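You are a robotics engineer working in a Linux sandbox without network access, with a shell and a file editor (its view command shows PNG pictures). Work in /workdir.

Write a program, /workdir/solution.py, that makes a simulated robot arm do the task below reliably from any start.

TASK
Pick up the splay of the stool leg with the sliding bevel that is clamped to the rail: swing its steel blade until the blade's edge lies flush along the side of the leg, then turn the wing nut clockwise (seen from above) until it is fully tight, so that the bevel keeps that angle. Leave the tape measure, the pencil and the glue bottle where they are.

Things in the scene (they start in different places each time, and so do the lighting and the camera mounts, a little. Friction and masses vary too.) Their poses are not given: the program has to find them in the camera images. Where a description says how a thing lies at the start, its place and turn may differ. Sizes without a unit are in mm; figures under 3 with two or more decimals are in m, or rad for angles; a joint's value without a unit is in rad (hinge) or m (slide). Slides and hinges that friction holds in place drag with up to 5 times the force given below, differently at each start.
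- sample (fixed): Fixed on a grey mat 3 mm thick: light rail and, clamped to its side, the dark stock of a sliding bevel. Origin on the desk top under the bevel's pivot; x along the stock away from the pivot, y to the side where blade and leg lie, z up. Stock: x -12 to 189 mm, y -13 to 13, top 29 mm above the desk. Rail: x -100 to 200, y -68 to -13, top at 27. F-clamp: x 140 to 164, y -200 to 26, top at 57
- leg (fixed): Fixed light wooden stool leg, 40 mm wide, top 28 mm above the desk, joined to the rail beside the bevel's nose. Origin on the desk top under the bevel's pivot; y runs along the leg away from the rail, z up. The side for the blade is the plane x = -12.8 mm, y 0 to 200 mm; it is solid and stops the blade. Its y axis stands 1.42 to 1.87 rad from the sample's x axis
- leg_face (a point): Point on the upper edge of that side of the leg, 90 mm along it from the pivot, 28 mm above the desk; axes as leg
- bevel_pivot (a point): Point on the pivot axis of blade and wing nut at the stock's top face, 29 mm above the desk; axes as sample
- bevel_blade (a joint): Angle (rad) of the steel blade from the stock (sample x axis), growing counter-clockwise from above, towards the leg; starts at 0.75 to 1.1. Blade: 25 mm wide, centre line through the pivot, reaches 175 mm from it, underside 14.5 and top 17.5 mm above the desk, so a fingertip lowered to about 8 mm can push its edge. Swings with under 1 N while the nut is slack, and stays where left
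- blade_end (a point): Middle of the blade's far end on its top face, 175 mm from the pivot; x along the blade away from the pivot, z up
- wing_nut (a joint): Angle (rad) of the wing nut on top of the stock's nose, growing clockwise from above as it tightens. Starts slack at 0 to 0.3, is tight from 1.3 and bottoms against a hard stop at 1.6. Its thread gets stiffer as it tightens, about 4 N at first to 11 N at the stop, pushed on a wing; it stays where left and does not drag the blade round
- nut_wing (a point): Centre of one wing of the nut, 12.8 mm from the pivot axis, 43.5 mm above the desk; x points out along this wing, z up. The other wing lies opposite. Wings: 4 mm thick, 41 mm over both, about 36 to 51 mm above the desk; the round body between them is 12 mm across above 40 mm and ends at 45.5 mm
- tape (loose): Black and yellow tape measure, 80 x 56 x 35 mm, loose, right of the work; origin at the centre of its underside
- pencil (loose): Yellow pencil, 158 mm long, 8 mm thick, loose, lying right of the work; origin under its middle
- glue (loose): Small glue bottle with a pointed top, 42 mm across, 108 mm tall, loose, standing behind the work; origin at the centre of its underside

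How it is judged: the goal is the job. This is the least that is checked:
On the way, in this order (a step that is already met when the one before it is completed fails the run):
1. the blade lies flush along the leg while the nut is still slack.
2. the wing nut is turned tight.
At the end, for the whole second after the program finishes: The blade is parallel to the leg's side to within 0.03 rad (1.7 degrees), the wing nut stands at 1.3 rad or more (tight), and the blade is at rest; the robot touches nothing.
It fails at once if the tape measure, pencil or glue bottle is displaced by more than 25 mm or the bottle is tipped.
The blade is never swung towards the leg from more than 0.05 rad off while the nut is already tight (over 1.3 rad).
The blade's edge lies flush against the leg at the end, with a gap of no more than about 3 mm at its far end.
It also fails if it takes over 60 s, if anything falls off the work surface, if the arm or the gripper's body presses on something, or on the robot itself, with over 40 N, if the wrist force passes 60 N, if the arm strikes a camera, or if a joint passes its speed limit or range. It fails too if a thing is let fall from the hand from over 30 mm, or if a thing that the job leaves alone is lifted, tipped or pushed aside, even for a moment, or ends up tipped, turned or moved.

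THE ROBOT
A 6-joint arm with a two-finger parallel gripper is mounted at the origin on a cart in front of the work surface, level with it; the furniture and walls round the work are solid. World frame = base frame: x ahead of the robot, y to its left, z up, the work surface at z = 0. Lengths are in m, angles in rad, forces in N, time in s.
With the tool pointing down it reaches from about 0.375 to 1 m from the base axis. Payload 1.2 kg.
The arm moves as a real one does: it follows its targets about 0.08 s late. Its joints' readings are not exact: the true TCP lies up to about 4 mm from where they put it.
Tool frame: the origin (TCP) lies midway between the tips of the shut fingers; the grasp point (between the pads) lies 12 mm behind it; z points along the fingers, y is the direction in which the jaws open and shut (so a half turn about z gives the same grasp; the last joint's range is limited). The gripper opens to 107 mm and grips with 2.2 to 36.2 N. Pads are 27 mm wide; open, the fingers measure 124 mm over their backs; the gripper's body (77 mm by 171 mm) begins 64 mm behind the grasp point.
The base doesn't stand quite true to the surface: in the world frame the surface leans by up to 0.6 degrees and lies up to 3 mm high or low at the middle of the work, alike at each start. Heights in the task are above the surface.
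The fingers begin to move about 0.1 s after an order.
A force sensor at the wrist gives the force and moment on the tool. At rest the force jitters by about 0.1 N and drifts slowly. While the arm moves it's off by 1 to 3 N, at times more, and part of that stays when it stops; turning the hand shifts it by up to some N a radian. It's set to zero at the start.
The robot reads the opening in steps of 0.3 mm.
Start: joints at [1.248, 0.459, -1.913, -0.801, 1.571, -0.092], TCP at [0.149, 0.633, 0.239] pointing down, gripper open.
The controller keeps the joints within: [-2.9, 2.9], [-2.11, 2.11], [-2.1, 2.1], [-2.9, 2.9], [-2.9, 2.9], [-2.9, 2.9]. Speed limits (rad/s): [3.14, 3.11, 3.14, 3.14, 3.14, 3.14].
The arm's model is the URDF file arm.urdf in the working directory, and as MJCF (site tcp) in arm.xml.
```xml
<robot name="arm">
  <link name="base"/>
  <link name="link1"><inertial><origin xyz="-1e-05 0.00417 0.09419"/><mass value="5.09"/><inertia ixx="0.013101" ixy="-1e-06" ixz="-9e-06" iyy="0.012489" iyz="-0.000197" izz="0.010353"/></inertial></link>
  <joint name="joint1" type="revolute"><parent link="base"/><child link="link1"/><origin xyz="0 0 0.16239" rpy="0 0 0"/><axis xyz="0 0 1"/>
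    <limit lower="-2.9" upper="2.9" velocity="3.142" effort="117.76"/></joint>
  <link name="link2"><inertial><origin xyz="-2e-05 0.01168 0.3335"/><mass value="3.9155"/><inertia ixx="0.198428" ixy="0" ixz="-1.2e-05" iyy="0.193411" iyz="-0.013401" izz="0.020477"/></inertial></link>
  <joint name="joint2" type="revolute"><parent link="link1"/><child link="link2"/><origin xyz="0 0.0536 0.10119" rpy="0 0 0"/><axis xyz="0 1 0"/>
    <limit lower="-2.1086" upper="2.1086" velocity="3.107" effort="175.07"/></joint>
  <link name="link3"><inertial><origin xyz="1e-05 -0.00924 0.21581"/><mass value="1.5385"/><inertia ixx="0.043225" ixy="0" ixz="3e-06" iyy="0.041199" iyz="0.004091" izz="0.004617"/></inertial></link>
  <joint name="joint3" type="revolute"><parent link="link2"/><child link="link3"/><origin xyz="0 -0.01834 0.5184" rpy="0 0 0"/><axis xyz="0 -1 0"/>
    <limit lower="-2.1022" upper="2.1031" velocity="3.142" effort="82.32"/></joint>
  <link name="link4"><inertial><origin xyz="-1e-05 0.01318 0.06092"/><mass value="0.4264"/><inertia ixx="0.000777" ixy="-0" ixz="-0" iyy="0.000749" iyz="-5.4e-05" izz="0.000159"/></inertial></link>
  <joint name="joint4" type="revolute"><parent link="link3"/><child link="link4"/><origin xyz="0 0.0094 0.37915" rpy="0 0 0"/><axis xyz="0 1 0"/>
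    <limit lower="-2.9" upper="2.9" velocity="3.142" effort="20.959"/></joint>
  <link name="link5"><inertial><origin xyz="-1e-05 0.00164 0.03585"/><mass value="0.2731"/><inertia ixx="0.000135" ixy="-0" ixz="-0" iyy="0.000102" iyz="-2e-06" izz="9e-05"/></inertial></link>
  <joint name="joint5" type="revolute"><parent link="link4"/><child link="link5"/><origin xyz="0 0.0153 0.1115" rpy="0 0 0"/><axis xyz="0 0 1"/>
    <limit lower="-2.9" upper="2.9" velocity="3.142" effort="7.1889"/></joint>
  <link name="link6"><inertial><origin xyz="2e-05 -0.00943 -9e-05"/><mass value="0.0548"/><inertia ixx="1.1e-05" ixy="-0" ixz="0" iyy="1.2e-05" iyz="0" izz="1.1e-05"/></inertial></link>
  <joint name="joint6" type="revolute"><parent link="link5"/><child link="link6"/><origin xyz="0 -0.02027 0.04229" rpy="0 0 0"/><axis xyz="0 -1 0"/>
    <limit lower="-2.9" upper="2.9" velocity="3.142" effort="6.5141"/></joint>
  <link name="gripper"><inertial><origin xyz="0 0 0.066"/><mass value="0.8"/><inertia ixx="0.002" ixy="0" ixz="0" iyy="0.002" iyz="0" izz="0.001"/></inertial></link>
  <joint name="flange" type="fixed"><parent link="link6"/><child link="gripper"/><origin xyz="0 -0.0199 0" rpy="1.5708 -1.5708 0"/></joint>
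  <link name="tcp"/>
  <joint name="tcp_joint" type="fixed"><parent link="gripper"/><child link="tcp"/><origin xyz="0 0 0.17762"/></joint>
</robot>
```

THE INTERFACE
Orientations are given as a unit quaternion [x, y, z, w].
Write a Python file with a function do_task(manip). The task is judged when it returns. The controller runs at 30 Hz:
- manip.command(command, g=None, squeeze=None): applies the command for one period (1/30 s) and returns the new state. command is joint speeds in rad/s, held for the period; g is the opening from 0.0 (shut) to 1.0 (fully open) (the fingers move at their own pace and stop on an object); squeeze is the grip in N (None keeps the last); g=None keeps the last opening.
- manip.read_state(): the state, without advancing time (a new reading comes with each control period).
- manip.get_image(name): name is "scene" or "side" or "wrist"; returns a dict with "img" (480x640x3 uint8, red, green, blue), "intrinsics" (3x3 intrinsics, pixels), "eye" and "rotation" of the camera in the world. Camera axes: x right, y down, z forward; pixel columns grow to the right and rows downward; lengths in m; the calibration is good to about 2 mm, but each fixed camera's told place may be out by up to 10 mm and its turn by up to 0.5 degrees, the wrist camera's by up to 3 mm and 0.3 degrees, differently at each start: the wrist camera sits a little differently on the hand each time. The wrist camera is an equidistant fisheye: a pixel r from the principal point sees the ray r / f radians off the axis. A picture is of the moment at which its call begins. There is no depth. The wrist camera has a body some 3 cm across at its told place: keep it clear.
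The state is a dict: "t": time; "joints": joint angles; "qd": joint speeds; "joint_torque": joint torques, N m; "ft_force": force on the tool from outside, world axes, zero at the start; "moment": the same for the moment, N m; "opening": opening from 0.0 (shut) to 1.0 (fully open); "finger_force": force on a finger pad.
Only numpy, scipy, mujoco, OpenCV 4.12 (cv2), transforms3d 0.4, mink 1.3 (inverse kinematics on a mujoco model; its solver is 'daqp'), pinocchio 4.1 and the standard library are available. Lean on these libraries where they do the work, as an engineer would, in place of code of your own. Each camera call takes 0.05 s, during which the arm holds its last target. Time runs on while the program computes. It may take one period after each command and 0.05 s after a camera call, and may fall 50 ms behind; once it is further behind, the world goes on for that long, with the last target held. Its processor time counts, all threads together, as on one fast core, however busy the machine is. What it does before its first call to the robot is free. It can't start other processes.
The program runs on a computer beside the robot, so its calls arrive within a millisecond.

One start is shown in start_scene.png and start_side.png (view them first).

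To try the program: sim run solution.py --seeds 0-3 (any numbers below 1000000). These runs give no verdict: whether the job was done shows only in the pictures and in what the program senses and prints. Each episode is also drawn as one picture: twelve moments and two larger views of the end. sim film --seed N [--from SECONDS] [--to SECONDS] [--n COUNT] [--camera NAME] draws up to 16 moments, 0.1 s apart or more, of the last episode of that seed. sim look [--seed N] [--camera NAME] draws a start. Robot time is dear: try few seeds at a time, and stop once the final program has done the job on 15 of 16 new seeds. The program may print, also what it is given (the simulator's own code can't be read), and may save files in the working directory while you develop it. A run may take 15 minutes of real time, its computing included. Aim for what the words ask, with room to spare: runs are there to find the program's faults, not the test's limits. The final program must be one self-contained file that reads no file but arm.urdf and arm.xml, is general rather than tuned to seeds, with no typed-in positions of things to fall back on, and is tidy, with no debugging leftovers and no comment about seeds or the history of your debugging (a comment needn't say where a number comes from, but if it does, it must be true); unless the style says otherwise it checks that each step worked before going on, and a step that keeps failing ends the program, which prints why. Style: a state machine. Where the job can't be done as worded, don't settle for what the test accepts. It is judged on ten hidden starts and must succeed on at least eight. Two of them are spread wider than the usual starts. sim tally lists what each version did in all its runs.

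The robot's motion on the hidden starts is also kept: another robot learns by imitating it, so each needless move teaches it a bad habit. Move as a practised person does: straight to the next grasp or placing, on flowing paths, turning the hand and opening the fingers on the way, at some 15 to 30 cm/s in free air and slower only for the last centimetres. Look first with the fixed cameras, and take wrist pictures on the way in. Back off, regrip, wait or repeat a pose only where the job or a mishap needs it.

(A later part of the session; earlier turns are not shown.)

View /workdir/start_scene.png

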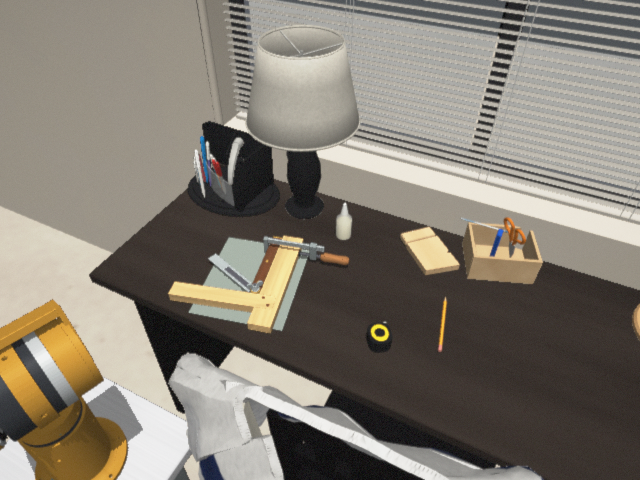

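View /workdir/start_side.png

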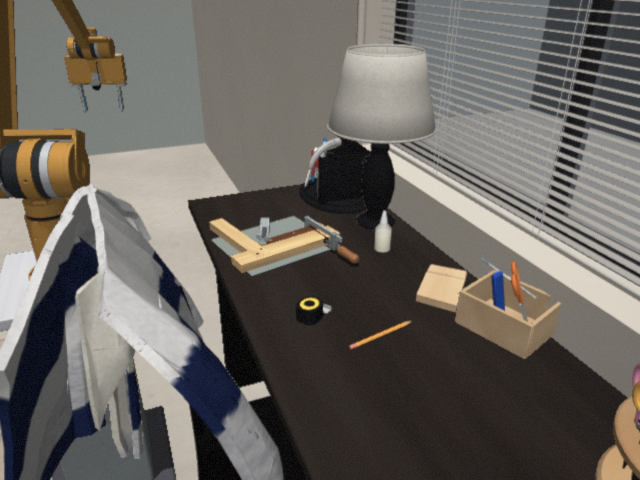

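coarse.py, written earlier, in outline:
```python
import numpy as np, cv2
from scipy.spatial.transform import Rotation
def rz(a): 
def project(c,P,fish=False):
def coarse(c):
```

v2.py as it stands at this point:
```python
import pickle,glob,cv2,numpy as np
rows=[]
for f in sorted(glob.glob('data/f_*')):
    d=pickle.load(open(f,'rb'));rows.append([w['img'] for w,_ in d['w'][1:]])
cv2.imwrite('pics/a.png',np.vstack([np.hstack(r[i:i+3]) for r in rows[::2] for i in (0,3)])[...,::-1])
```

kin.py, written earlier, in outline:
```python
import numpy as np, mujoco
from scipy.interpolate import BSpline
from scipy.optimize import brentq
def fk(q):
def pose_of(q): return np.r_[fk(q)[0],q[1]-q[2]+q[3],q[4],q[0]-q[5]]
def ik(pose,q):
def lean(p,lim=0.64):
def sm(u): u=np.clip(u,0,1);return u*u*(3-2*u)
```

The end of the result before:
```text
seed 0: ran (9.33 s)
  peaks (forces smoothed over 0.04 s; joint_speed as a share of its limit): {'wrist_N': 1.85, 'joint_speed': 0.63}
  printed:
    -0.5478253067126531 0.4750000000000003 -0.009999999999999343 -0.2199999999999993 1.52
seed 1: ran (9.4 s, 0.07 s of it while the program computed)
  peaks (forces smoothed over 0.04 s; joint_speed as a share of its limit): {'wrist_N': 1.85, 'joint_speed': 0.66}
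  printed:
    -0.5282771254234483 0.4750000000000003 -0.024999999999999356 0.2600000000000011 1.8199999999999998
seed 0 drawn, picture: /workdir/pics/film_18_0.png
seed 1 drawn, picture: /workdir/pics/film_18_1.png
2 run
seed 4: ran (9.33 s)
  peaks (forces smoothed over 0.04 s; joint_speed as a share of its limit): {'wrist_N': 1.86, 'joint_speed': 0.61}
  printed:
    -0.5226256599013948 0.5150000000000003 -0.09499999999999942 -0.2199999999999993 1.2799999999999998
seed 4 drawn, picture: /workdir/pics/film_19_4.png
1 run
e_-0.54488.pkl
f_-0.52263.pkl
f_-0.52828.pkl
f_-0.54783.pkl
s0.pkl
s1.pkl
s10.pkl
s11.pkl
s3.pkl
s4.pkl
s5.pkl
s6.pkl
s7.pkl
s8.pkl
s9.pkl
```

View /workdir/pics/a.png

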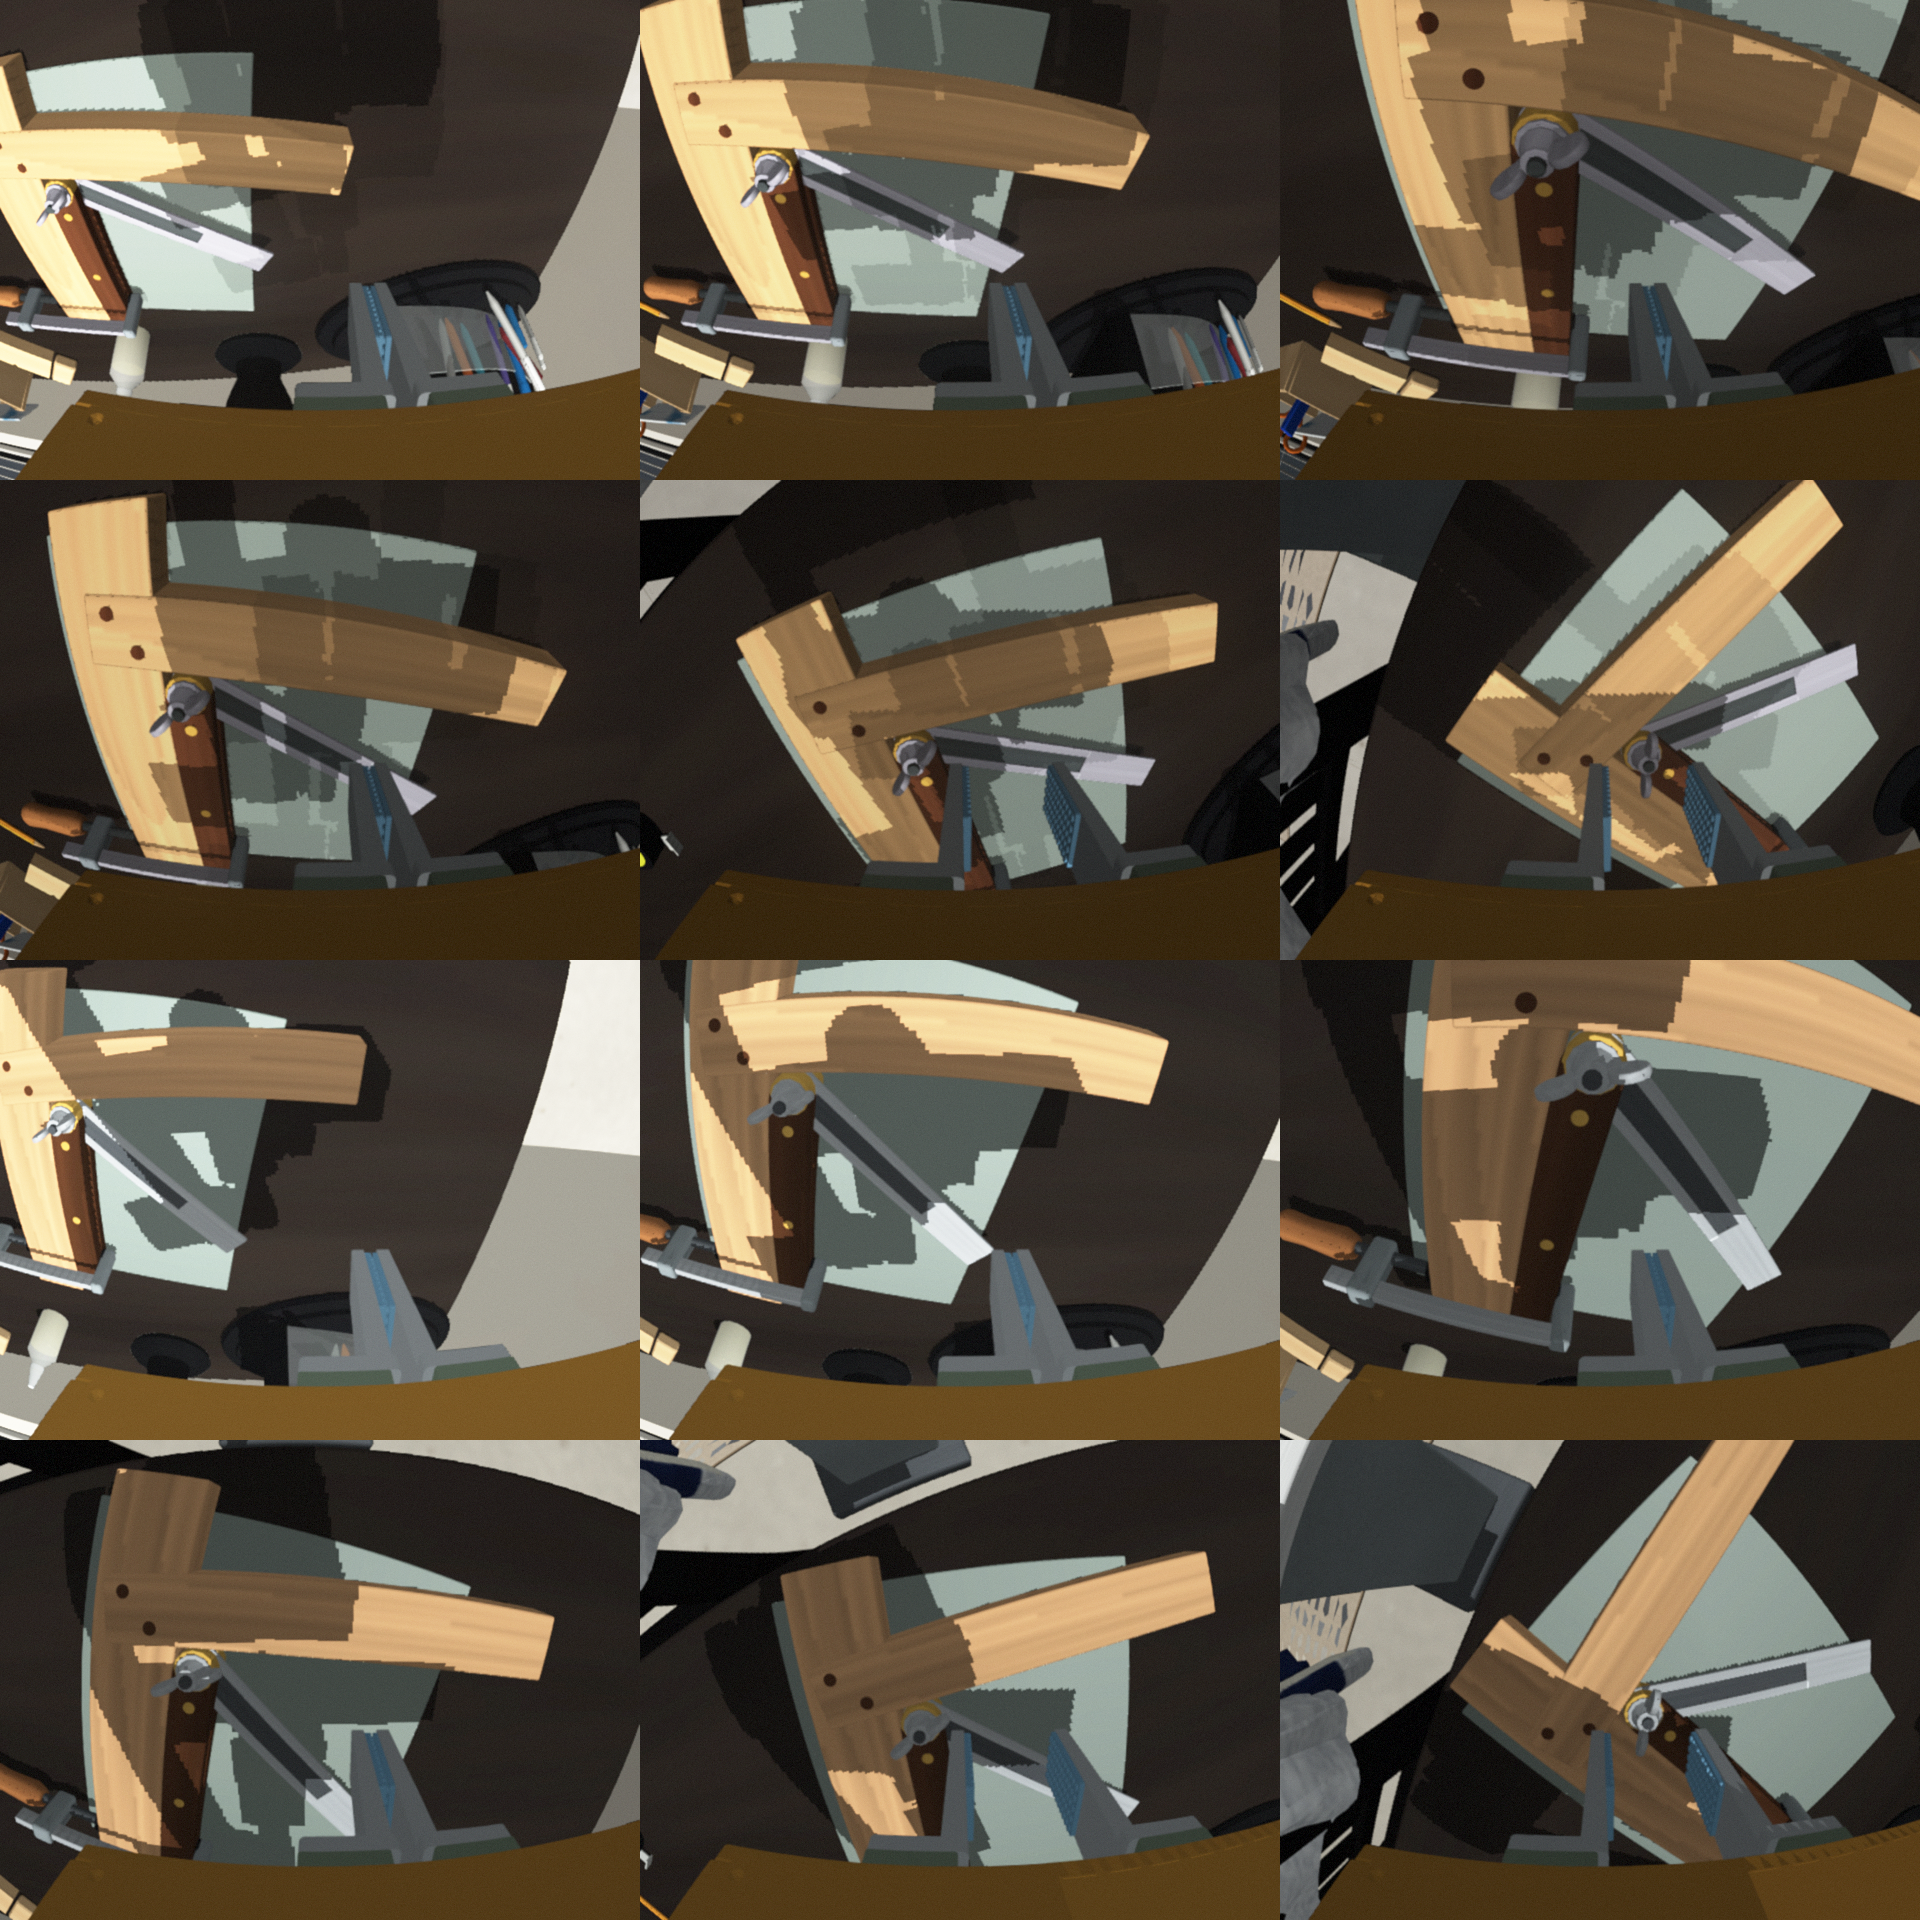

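```bash
cd /workdir; cat > v2.py <<'E'
import pickle,glob,cv2,numpy as np
from coarse import *
rows=[];ch=[]
for f in sorted(glob.glob('data/f_*')):
    d=pickle.load(open(f,'rb'));r=[]
    for w,_ in d['w'][2:]:
        u,v=project(w,np.array([*d['c'][:2],.04]),True).astype(int)
        im=cv2.copyMakeBorder(w['img'],70,70,70,70,0)[v:v+140,u:u+140]
        r.append(cv2.resize(np.clip(im*1.4,0,255).astype('u1'),None,fx=2.8,fy=2.8,interpolation=cv2.INTER_CUBIC))
    rows.append(np.hstack(r))
    I=cv2.GaussianBlur(d['w'][2][0]['img'].astype('f4'),(0,0),.8);R,G,B=cv2.split(I)
    ch.append(np.hstack([np.clip(60+400*(R-B)/(R+B+20),0,255),np.clip(128+1500*(2*G-R-B)/(R+2*G+B+40),0,255),np.clip(80*np.log((R+G+B+30)/30),0,255)]).astype('u1'))
cv2.imwrite('pics/a.png',np.vstack(rows)[...,::-1]);cv2.imwrite('pics/b.png',np.vstack(ch))
E
python v2.py
```

View /workdir/pics/a.png

View /workdir/pics/b.png

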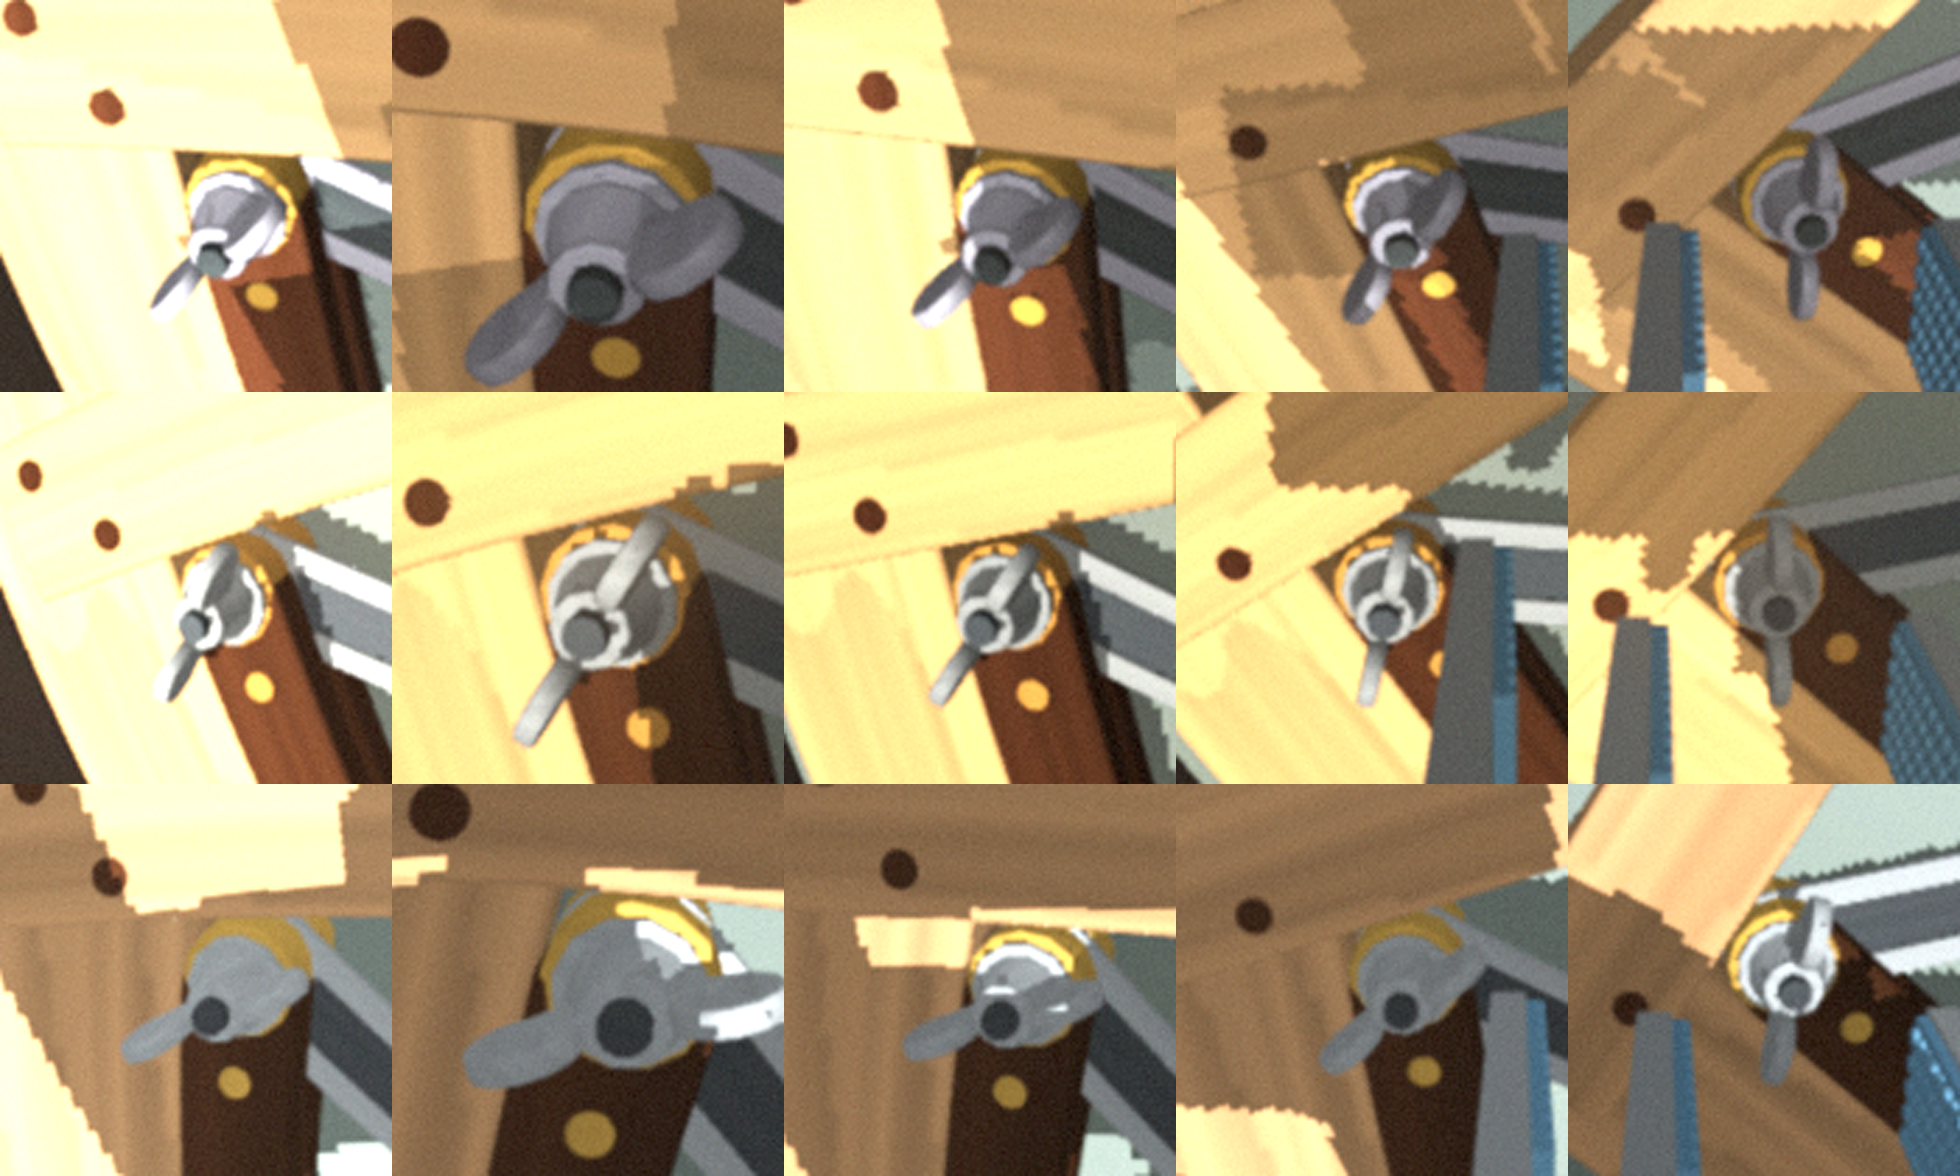

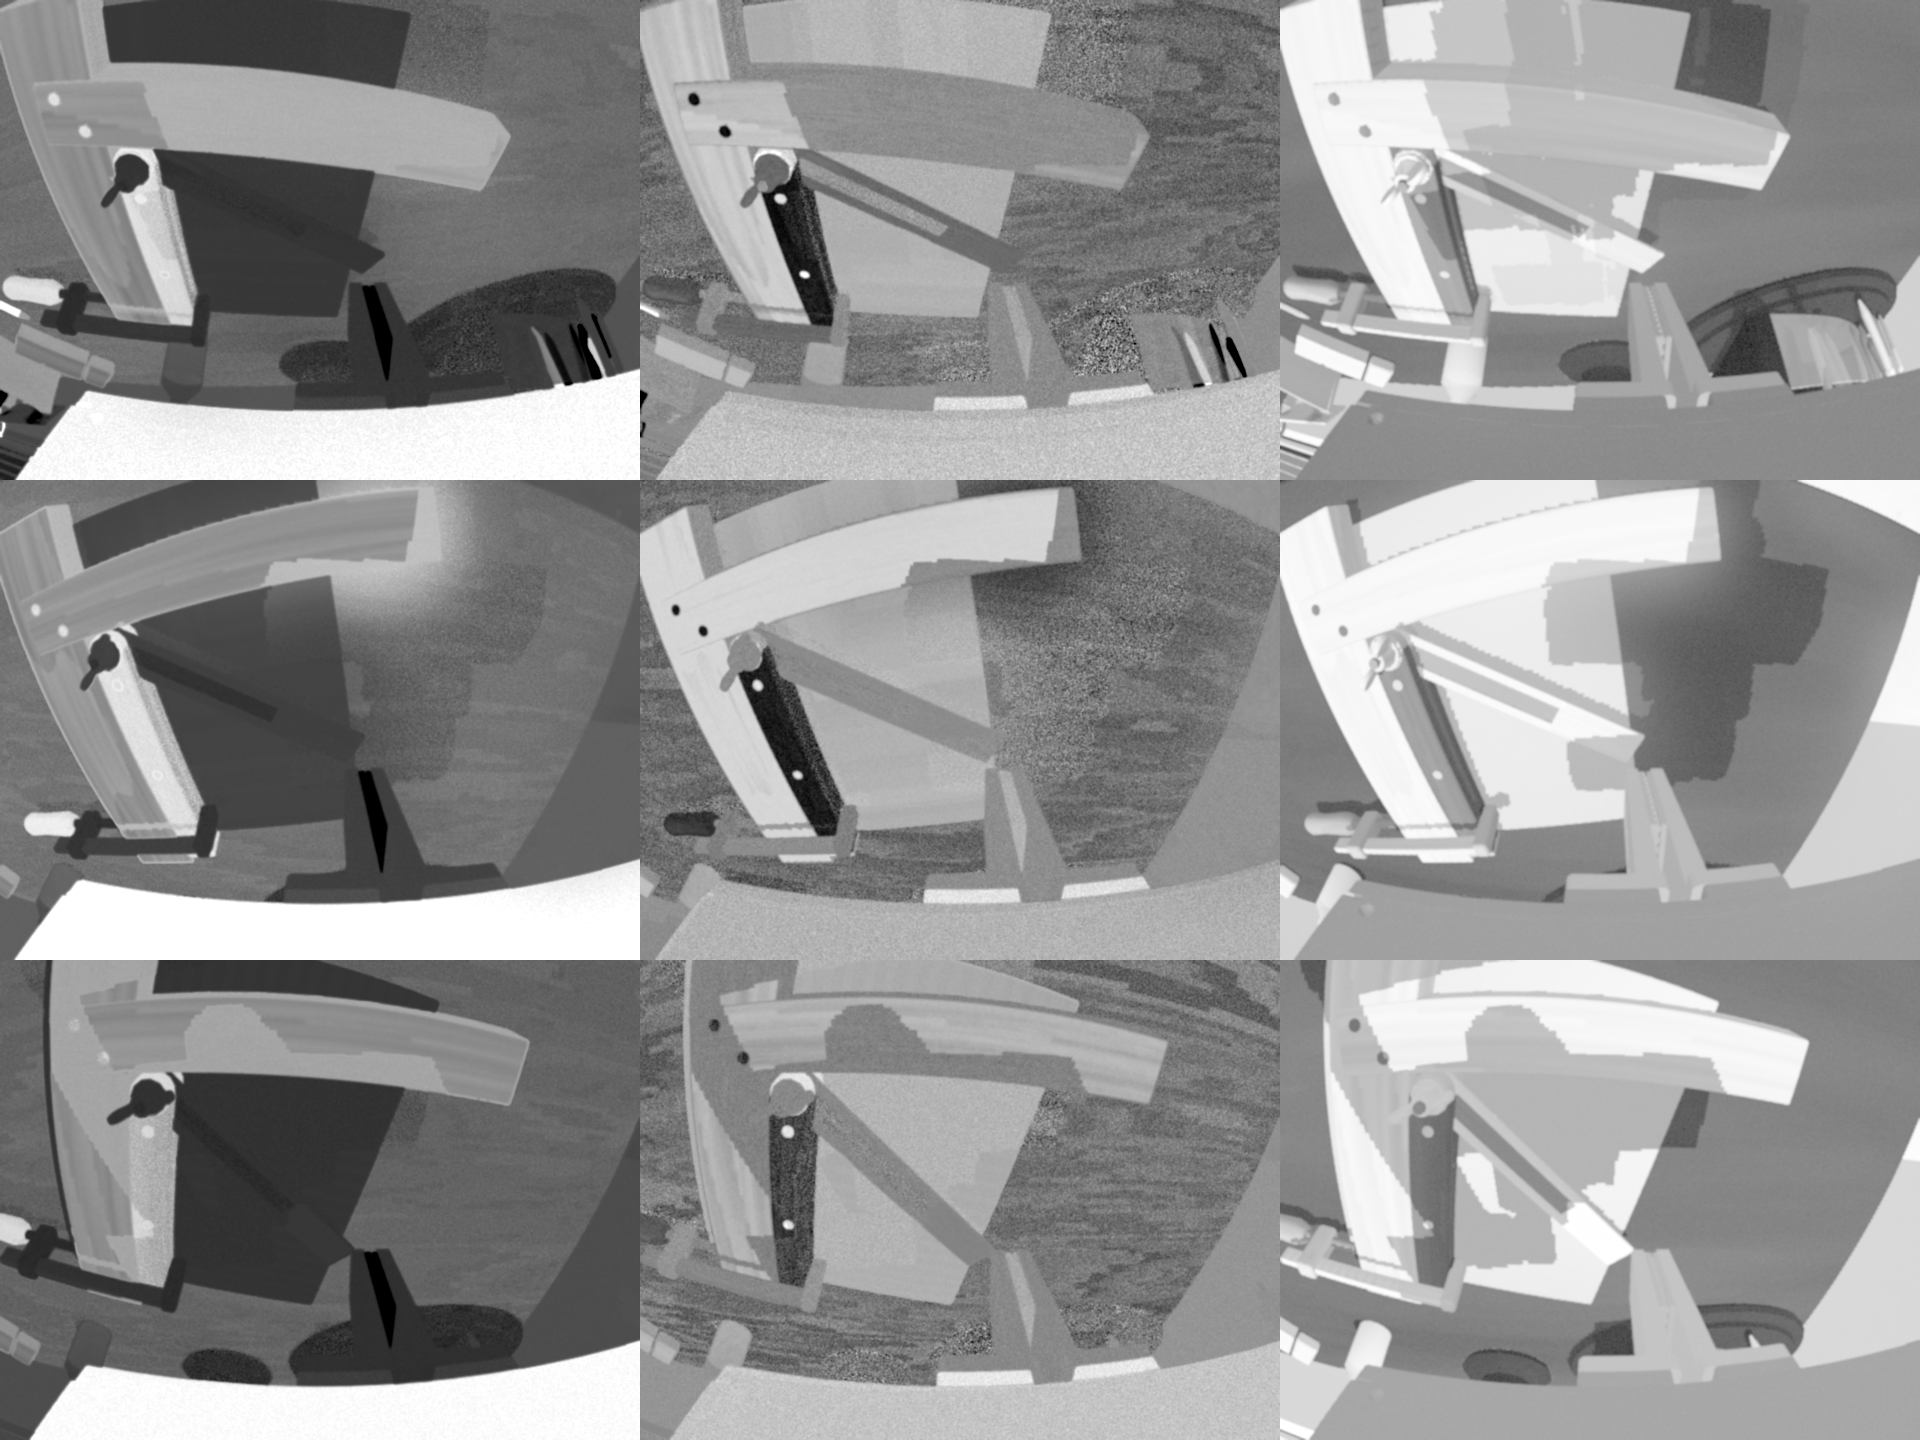

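```bash
cd /workdir; cat > pads.py <<'E'
import pickle,glob,cv2,numpy as np,itertools
from kin import fk
from coarse import *
from scipy.optimize import least_squares
np.set_printoptions(precision=2,suppress=True,linewidth=200)
W=[]
for f in sorted(glob.glob('data/s*.pkl')):
    d=pickle.load(open(f,'rb'));W.append((d['wrist'],d['state']))
W.append(pickle.load(open('data/e_-0.54488.pkl','rb'))['w'][0])
cont=[];vis=[]
for w,s in W:
    R,G,B=cv2.split(cv2.GaussianBlur(w['img'].astype('f4'),(0,0),.8));c=(B-R)/(B+R+20)
    m=(c>0.16).astype('u1');n,l,st,ce=cv2.connectedComponentsWithStats(m);k=sorted(np.argsort(-st[1:,4])[:2]+1,key=lambda i:ce[i,0])
    print(st[k,4],ce[k].ravel(),np.median(c[l==k[0]]),np.median(c[l==k[1]]))
    up=cv2.resize(c,None,fx=4,fy=4);cs=[]
    for i in k:
        mm=((up>.16)&(cv2.resize(cv2.dilate((l==i).astype('u1'),np.ones((3,3))),None,fx=4,fy=4)>0)).astype('u1')
        cs.append((max(cv2.findContours(mm,cv2.RETR_EXTERNAL,cv2.CHAIN_APPROX_NONE)[0],key=len)[::8,0]+.5)/4-.5)
    cont.append(cs);vis.append(np.clip(100+c[270:420,200:560]*400,0,255))
w,s=W[0];p,Rt=fk(s['joints']);e0=Rt.T@(w['eye']-p);R0=Rotation.from_matrix(Rt.T)*Rotation.from_quat(w['rotation']);print(e0*1e3,R0.as_rotvec())
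def hull(g,dx,side):
    P=np.array(list(itertools.product([-g[0],g[0]],[side*g[1],side*g[2]],[g[3],g[4]])))*1e-3
    uv=project(dict(eye=e0+dx[:3]*1e-3,rotation=(R0*Rotation.from_rotvec(dx[3:]*1e-3)).as_quat(),intrinsics=w['intrinsics']),P,True)
    return uv[cv2.convexHull(uv.astype('f4'),returnPoints=False)[:,0]]
def sd(H,p):
    t=np.roll(H,-1,0)-H;n=np.c_[t[:,1],-t[:,0]]/np.linalg.norm(t,axis=1)[:,None]
    return (p@n.T-(H*n).sum(1)).max(1)
def f(x):
    r=[]
    for i,cs in enumerate(cont):
        dx=x[5+6*i:11+6*i];r+=[sd(hull(x[:5],dx,sg),c)*.3 for sg,c in zip((-1,1),cs)]+[dx/np.r_[[1.5]*3,[2.5]*3]]
    return np.concatenate(r)
r=least_squares(f,np.r_[13.5,53.5,56,0,-40,np.zeros(6*len(W))]);print(r.x[:5]);X=r.x[5:].reshape(-1,6);print(X,X.mean(0),np.std(r.fun)/.3)
V=[]
for i in range(6):
    im=cv2.cvtColor(cv2.resize(vis[i].astype('u1'),None,fx=2.5,fy=2.5),8)
    for sg in(-1,1): cv2.polylines(im,[((hull(r.x[:5],X[i],sg)-[200,270]+.5)*2.5-.5).round().astype('i4')],True,(0,0,255))
    V.append(im)
cv2.imwrite('pics/a.png',np.vstack([np.hstack(V[i:i+2]) for i in(0,2,4)]))
E
python pads.py
```

View /workdir/pics/a.png

```text
[1830 2804] [242.57 345.55 497.54 336.28] 0.24100728 0.24052092
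[1818  177] [235.68 344.39 511.12 353.8 ] 0.20003742 0.17004648
[1796 2584] [237.21 343.08 490.02 334.98] 0.21321224 0.20735976
[1867 2703] [243.43 344.86 496.22 336.8 ] 0.24915627 0.22482933
[1832 2767] [240.04 342.26 497.14 334.04] 0.2208845 0.21948253
[1706 2562] [241.37 339.3  494.9  329.98] 0.20073149 0.19536987
[1785 2716] [242.11 335.87 497.21 328.68] 0.21316889 0.20847233
[1946 2909] [241.39 344.97 499.81 335.59] 0.2537615 0.24653265
[1861 2687] [238.18 342.52 495.16 333.93] 0.21864413 0.21523081
[1798 2592] [237.89 343.39 494.29 336.51] 0.1954439 0.18903106
[1146 2178] [241.07 355.71 502.3  336.88] 0.18090501 0.18246898
[1820 2743] [241.72 344.67 495.85 337.58] 0.23194805 0.23605676
[  81.43  -22.36 -158.93] [-0.24 -0.23  1.56]
[ 11.42  53.42  55.41  -6.11 -50.58]
[[ 0.58 -1.08  0.44  0.15  0.18  1.87]
 [ 1.33  2.05 -1.25  0.32  1.    0.85]
 [ 0.96  1.49 -1.69 -0.08  0.98  1.29]
 [ 1.3  -0.93 -0.68  0.17 -1.12  0.74]
 [-0.96 -0.27  0.79 -0.23  0.11  1.39]
 [-1.13 -0.35 -2.02 -0.69  0.    2.01]
 [-2.46 -0.81 -1.16 -1.13 -0.42  0.93]
 [-0.8  -0.93  2.15  0.12 -0.6   1.85]
 [-0.83  0.58  0.53 -0.18 -0.02  1.4 ]
 [ 0.03  0.82  0.47  0.14 -0.46 -0.18]
 [-0.28 -2.02  2.47 -1.85 -1.49  6.16]
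 [ 1.07 -0.51 -0.06  0.21 -0.42  0.02]] [-0.1  -0.16  0.   -0.25 -0.19  1.53] 1.5980949830013844
```

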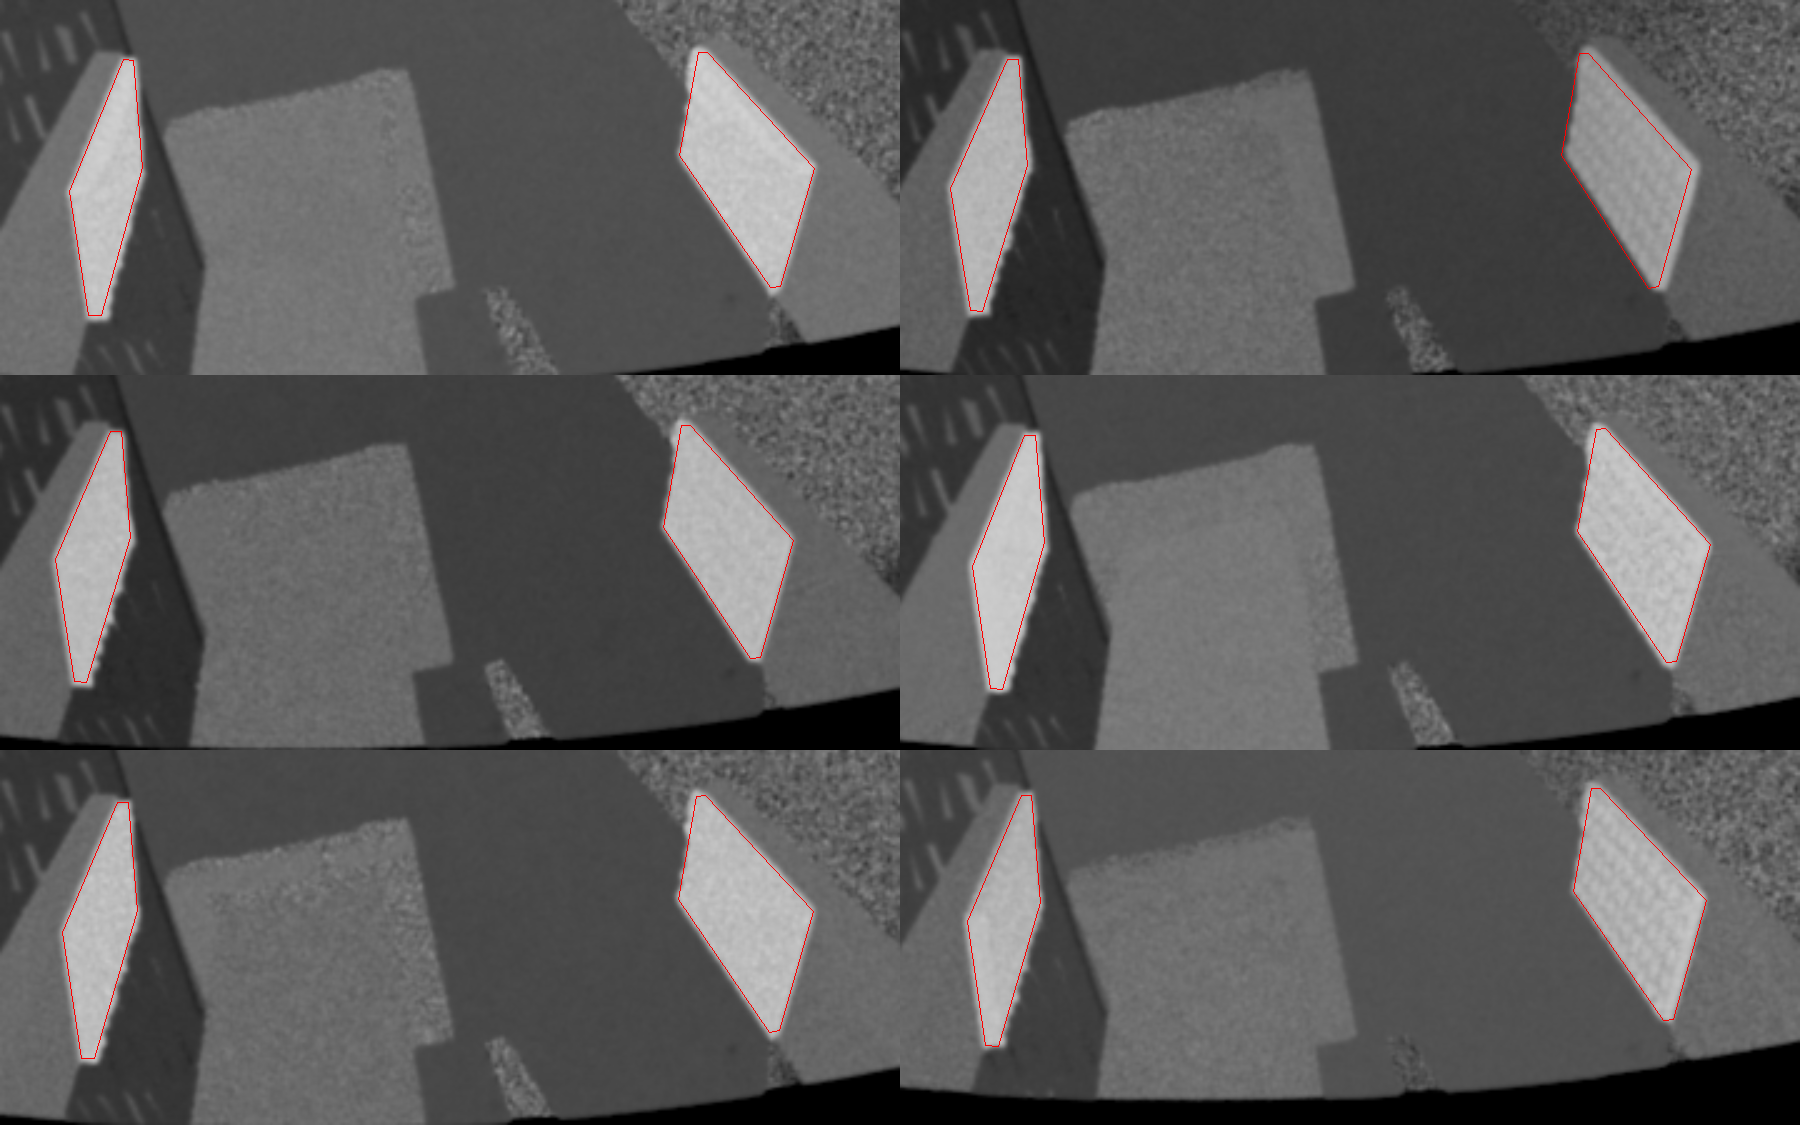

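```bash
cd /workdir; cat > vis.py <<'E'
import itertools
from dataclasses import dataclass, replace

import cv2
import mujoco
import numpy as np
from scipy.interpolate import BSpline
from scipy.ndimage import correlate1d, gaussian_filter1d
from scipy.optimize import least_squares
from scipy.spatial.transform import Rotation

MM = 1e-3

# The work. Boxes are (x0, x1, y0, y1, top) with the origin under the pivot and x along the part.
MAT_TOP = 3 * MM
RAIL = np.array([-100, 200, -68, -13, 27]) * MM
STOCK = np.array([-12, 189, -13, 13, 29]) * MM
LEG = np.array([0, 200, 12.8, 52.8, 28]) * MM
LEG_SPLAY = (1.42, 1.87)
BLADE_HALF_WIDTH, BLADE_TOP = 12.5 * MM, 17.5 * MM
WING_CENTRE, WING_HEIGHT, WING_RADIUS = 12.8 * MM, 43.5 * MM, 7.5 * MM

# The hand, in the tool frame.
FULL_OPENING = 107 * MM
PAD = np.array([-12, 12, 0, 2, -50, -6]) * MM


def rot_z(angle):
    c, s = np.cos(angle), np.sin(angle)
    return np.array([[c, -s, 0.0], [s, c, 0.0], [0.0, 0.0, 1.0]])


def smoothstep(u):
    u = np.clip(u, 0.0, 1.0)
    return u * u * (3.0 - 2.0 * u)


@dataclass(frozen=True)
class Work:
    """Where the work lies: the desk point under the pivot, and world headings of its parts."""
    origin: np.ndarray
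    stock: float
    leg: float
    blade: float = 0.0
    wing: float = 0.0

    def point(self, heading, local):
        return self.origin + np.asarray(local) @ rot_z(heading).T


# ---------------------------------------------------------------- pictures

def warmth(rgb):
    """High on wood, near zero on steel and the mat, negative on the pads; shadows hardly change it."""
    return (rgb[..., 0] - rgb[..., 2]) / (rgb[..., 0] + rgb[..., 2] + 20.0)


def blueness(rgb):
    return -warmth(rgb)


def greenness(rgb):
    """Higher on the mat than on steel, and lowest on the stock."""
    return (4.0 * rgb[..., 1] - 2.0 * (rgb[..., 0] + rgb[..., 2])) / (rgb.sum(-1) + rgb[..., 1] + 40.0)


def redness(rgb):
    return -greenness(rgb)


def log_brightness(rgb):
    return np.log(rgb.sum(-1) + 30.0)


class View:
    """One picture with its camera model."""

    def __init__(self, shot, fisheye=False):
        self.image = cv2.GaussianBlur(shot["img"].astype(np.float32), (0, 0), 0.6)
        self.intrinsics = np.asarray(shot["intrinsics"])
        self.eye = np.asarray(shot["eye"], float)
        self.axes = Rotation.from_quat(shot["rotation"]).as_matrix()
        self.fisheye = fisheye
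        self.clear = np.ones(self.image.shape[:2], np.uint8)

    def project(self, points):
        p = (points - self.eye) @ self.axes
        if self.fisheye:
            off_axis = np.hypot(p[..., 0], p[..., 1]) + 1e-12
            scale = np.arctan2(off_axis, p[..., 2]) / off_axis
        else:
            scale = 1.0 / np.maximum(p[..., 2], 1e-3)
        return p[..., :2] * scale[..., None] * np.diag(self.intrinsics)[:2] + self.intrinsics[:2, 2]

    def sample(self, pixels):
        """Colours at a 2-D array of pixel positions, and which of them are in plain sight."""
        pixels = pixels.astype(np.float32)
        return (cv2.remap(self.image, pixels, None, cv2.INTER_LINEAR),
                cv2.remap(self.clear, pixels, None, cv2.INTER_NEAREST) > 0)

    def find_edges(self, pixels, outward, channel, reach):
        """Seek, along `outward` from each pixel, the place where `channel` drops most."""
        steps = np.arange(-reach - 4, reach + 5)
        along = outward[:, ::-1] * [1, -1]
        lines = pixels[:, None] + steps[:, None] * outward[:, None]
        strips = [self.sample(lines + k * along[:, None]) for k in (-1.5, 0.0, 1.5)]
        rgb = np.mean([colours for colours, _ in strips], axis=0)
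        seen = correlate1d(strips[1][1] * 1.0, np.ones(9), axis=1) > 8.5
        drop = correlate1d(channel(rgb), np.array([1, 2, 1, 0, -1, -2, -1]) / 4.0, axis=1)
        drop = (drop * seen)[:, 4:-4]
        rows, best = np.arange(len(pixels)), drop.argmax(1)
        # The share of the inner colour, summed across the edge, places it to a part of a pixel.
        window = rgb[rows[:, None], best[:, None] + 4 + np.arange(-3, 4)]
        contrast = window[:, 0] - window[:, -1]
        share = np.einsum("nkc,nc->nk", window - window[:, -1:], contrast)
        share = np.clip(share / ((contrast ** 2).sum(1, keepdims=True) + 1e-6), 0.0, 1.0)
        offset = steps[best + 4] + share.sum(1) - 3.5
        return pixels + offset[:, None] * outward, drop[rows, best] > 0.05


def fit_outline(view, outline, guess, spread, reaches):
    """Fit parameters so that a predicted outline lies on the picture's edges.

    `outline(params)` gives a function from parameters to pixels, their outward directions, and
    the colour channel of each. Returns the parameters and the share of the outline that fits.
    """
    params = guess
    for reach in reaches:
        pixels_of, outward, channels = outline(params)
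        pixels = pixels_of(params)
        targets, found = pixels.copy(), np.zeros(len(pixels), bool)
        for channel in set(channels):
            pick = channels == channel
            targets[pick], found[pick] = view.find_edges(pixels[pick], outward[pick], channel, reach)

        def misfit(change):
            return ((pixels_of(guess + change * spread) - targets) * outward).sum(1)[found]

        scale = 0.15 * reach
        result = least_squares(lambda change: np.r_[misfit(change), change], (params - guess) / spread,
                               loss="soft_l1", f_scale=scale, max_nfev=8, xtol=1e-3, ftol=1e-3)
        params = guess + result.x * spread
    fit_outline.dbg = (pixels_of(params), targets, found, misfit(result.x))
    return params, np.count_nonzero(np.abs(misfit(result.x)) < 1.5) / len(pixels)


# Straight sides of the work: part, box, which bound of the box, stretch along it, colour channel.
SIDES = [
    ("leg", LEG, 2, (0.035, 0.195), warmth),
    ("leg", LEG, 3, (0.015, 0.195), warmth),
    ("leg", LEG, 1, (0.017, 0.049), warmth),
    ("stock", RAIL, 2, (-0.095, 0.130), warmth),
    ("stock", RAIL, 0, (-0.064, -0.017), warmth),
    ("stock", RAIL, 3, (-0.096, -0.068), warmth),
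    ("stock", STOCK, 3, (0.045, 0.125), warmth),
    ("stock", STOCK, 2, (0.035, 0.125), redness),
]


def refine_work(view, work, spread, reaches):
    """Fit the rail, stock and leg to one picture."""
    def unpack(params):
        return replace(work, origin=params[:3], stock=params[3], leg=params[4])

    def outline(params):
        now = unpack(params)
        points, normals, on_leg, channels = [], [], [], []
        for part, box, bound, (start, end), channel in SIDES:
            axis, sign = bound // 2, (-1.0, 1.0)[bound % 2]
            eye = (view.eye - now.origin) @ rot_z(getattr(now, part))
            face_shows = sign * (eye[axis] - box[bound]) > 0 and channel is warmth
            for along in np.arange(start, end, 0.005):
                point = np.array([along, along, MAT_TOP if face_shows else box[4]])
                point[axis] = box[bound]
                points.append(point)
                normals.append(sign * np.eye(3)[axis])
                on_leg.append([part == "leg"])
                channels.append(channel)
        points, normals, on_leg = np.array(points), np.array(normals), np.array(on_leg)

        def pixels_of(params, shift=0.0):
            w = unpack(params)
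            return view.project(np.where(on_leg, w.point(w.leg, points + shift), w.point(w.stock, points + shift)))

        along = pixels_of(params, MM * np.cross([0, 0, 1], normals)) - pixels_of(params)
        outward = along[:, ::-1] * [-1, 1] / np.linalg.norm(along, axis=1, keepdims=True)
        return pixels_of, outward, np.array(channels)

    params, quality = fit_outline(view, outline, np.r_[work.origin, work.stock, work.leg], spread, reaches)
    return unpack(params), quality


def pad_outlines(view, tool, opening, margin=0.0):
    """Corners, in the world, of the two pads."""
    position, axes = tool
    return [position + (np.array(list(itertools.product(PAD[:2], PAD[2:4] + opening * FULL_OPENING / 2, PAD[4:]))) * [1, side, 1]) @ axes.T for side in (-1, 1)]
E
cat > t1.py <<'E'
import pickle,glob,time
from vis import *
import vis
from kin import fk
np.set_printoptions(precision=2,suppress=True,linewidth=200)
W=[]
for f in sorted(glob.glob('data/s*.pkl')):
    d=pickle.load(open(f,'rb'));W.append((d['wrist'],d['state'],f))
W.append((*pickle.load(open('data/e_-0.54488.pkl','rb'))['w'][0],'2'))
w,s,_=W[0];p,Rt=fk(s['joints']);e0=Rt.T@(w['eye']-p);R0=Rotation.from_matrix(Rt.T)*Rotation.from_quat(w['rotation'])
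V=[View(w,True) for w,_,_ in W]
def corners(g,side): return np.array(list(itertools.product([g[5]-g[0],g[5]+g[0]],[side*g[1],side*g[2]],[g[3],g[4]])))*1e-3
def setv(v,dx): v.eye=e0+dx[:3]*1e-3;v.axes=(R0*Rotation.from_rotvec(dx[3:]*1e-3)).as_matrix()
def weights(v,g):
    out=[]
    for side in(-1,1):
        C=corners(g,side);h=cv2.convexHull(v.project(C).astype('f4'),returnPoints=False)[:,0]
        for a,b in zip(h,np.roll(h,-1)):
            t=v.project(C[b])-v.project(C[a]);L=np.linalg.norm(t)
            for u in np.arange(5,L-4,3)/L:
                wgt=np.zeros(16);wgt[a+4*(side+1)]=1-u;wgt[b+4*(side+1)]=u;out.append((wgt,np.array([t[1],-t[0]])/L))
    return np.array([o[0] for o in out]),np.array([o[1] for o in out])
g=np.array([11.4,53.4,55.4,-6,-50.6,0]);X=np.zeros((len(V),6))
allc=lambda g:np.vstack([corners(g,-1),corners(g,1)])
for reach in(10,5,3,3):
    obs=[]
    for v,dx in zip(V,X):
        setv(v,dx);A,n=weights(v,g);t,ok=v.find_edges(v.project(A@allc(g)),n,blueness,reach);obs.append((A[ok],n[ok],t[ok]))
    def f(x):
        r=[[(x[5])/.01]]
        for i,(v,(A,n,t)) in enumerate(zip(V,obs)):
            dx=x[6+6*i:12+6*i];setv(v,dx);r+=[((v.project(A@allc(x[:6]))-t)*n).sum(1),dx/np.r_[[1.5]*3,[2.5]*3]]
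        return np.concatenate(r)
    r=least_squares(f,np.r_[g,X.ravel()],loss='soft_l1',max_nfev=30);g=r.x[:6];X=r.x[6:].reshape(-1,6);print(g,np.std(r.fun),[len(o[0]) for o in obs])
for w,x in zip(W,X):print(w[2],x)
print(X.mean(0),X.std(0))
E
python t1.py
```

```text
[ 11.69  52.46  55.96  -6.24 -49.99   0.  ] 0.5029876643729101 [123, 123, 123, 123, 123, 123, 122, 123, 123, 123, 123, 123]
[ 11.74  52.49  55.97  -6.14 -49.94   0.  ] 0.46133047813866324 [123, 123, 121, 121, 124, 121, 121, 125, 123, 123, 124, 122]
[ 11.73  52.48  55.97  -6.16 -49.94   0.  ] 0.46654477214939966 [124, 123, 121, 121, 124, 121, 121, 126, 124, 123, 124, 122]
[ 11.75  52.49  55.97  -6.13 -49.94   0.  ] 0.46727901061961125 [124, 123, 121, 121, 124, 121, 121, 126, 123, 123, 124, 122]
data/s0.pkl [ 0.7  -1.37  0.51  0.68  1.34  1.37]
data/s1.pkl [0.33 1.68 0.3  0.46 0.2  0.82]
data/s10.pkl [ 1.    1.41 -1.58  0.01  1.64  1.55]
data/s11.pkl [ 1.33 -1.01 -0.95  0.47 -1.22  0.79]
data/s3.pkl [-0.8  -0.52  0.98  0.13  1.43  1.82]
data/s4.pkl [-1.13 -0.27 -2.43  0.09  0.15  3.07]
data/s5.pkl [-2.62 -0.97 -1.36 -0.17 -0.28 -0.37]
data/s6.pkl [-0.63 -1.26  2.08  0.38  1.06  2.11]
data/s7.pkl [-0.69  0.59  0.65  0.24  0.03  2.24]
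data/s8.pkl [-0.15  0.72  0.59  0.46 -0.36 -2.92]
data/s9.pkl [-0.65 -1.36  0.74 -0.57 -0.7   0.17]
2 [ 1.21 -0.73 -0.46  0.05 -0.37 -2.8 ]
[-0.18 -0.26 -0.08  0.19  0.24  0.65] [1.1  1.04 1.23 0.32 0.88 1.81]
```

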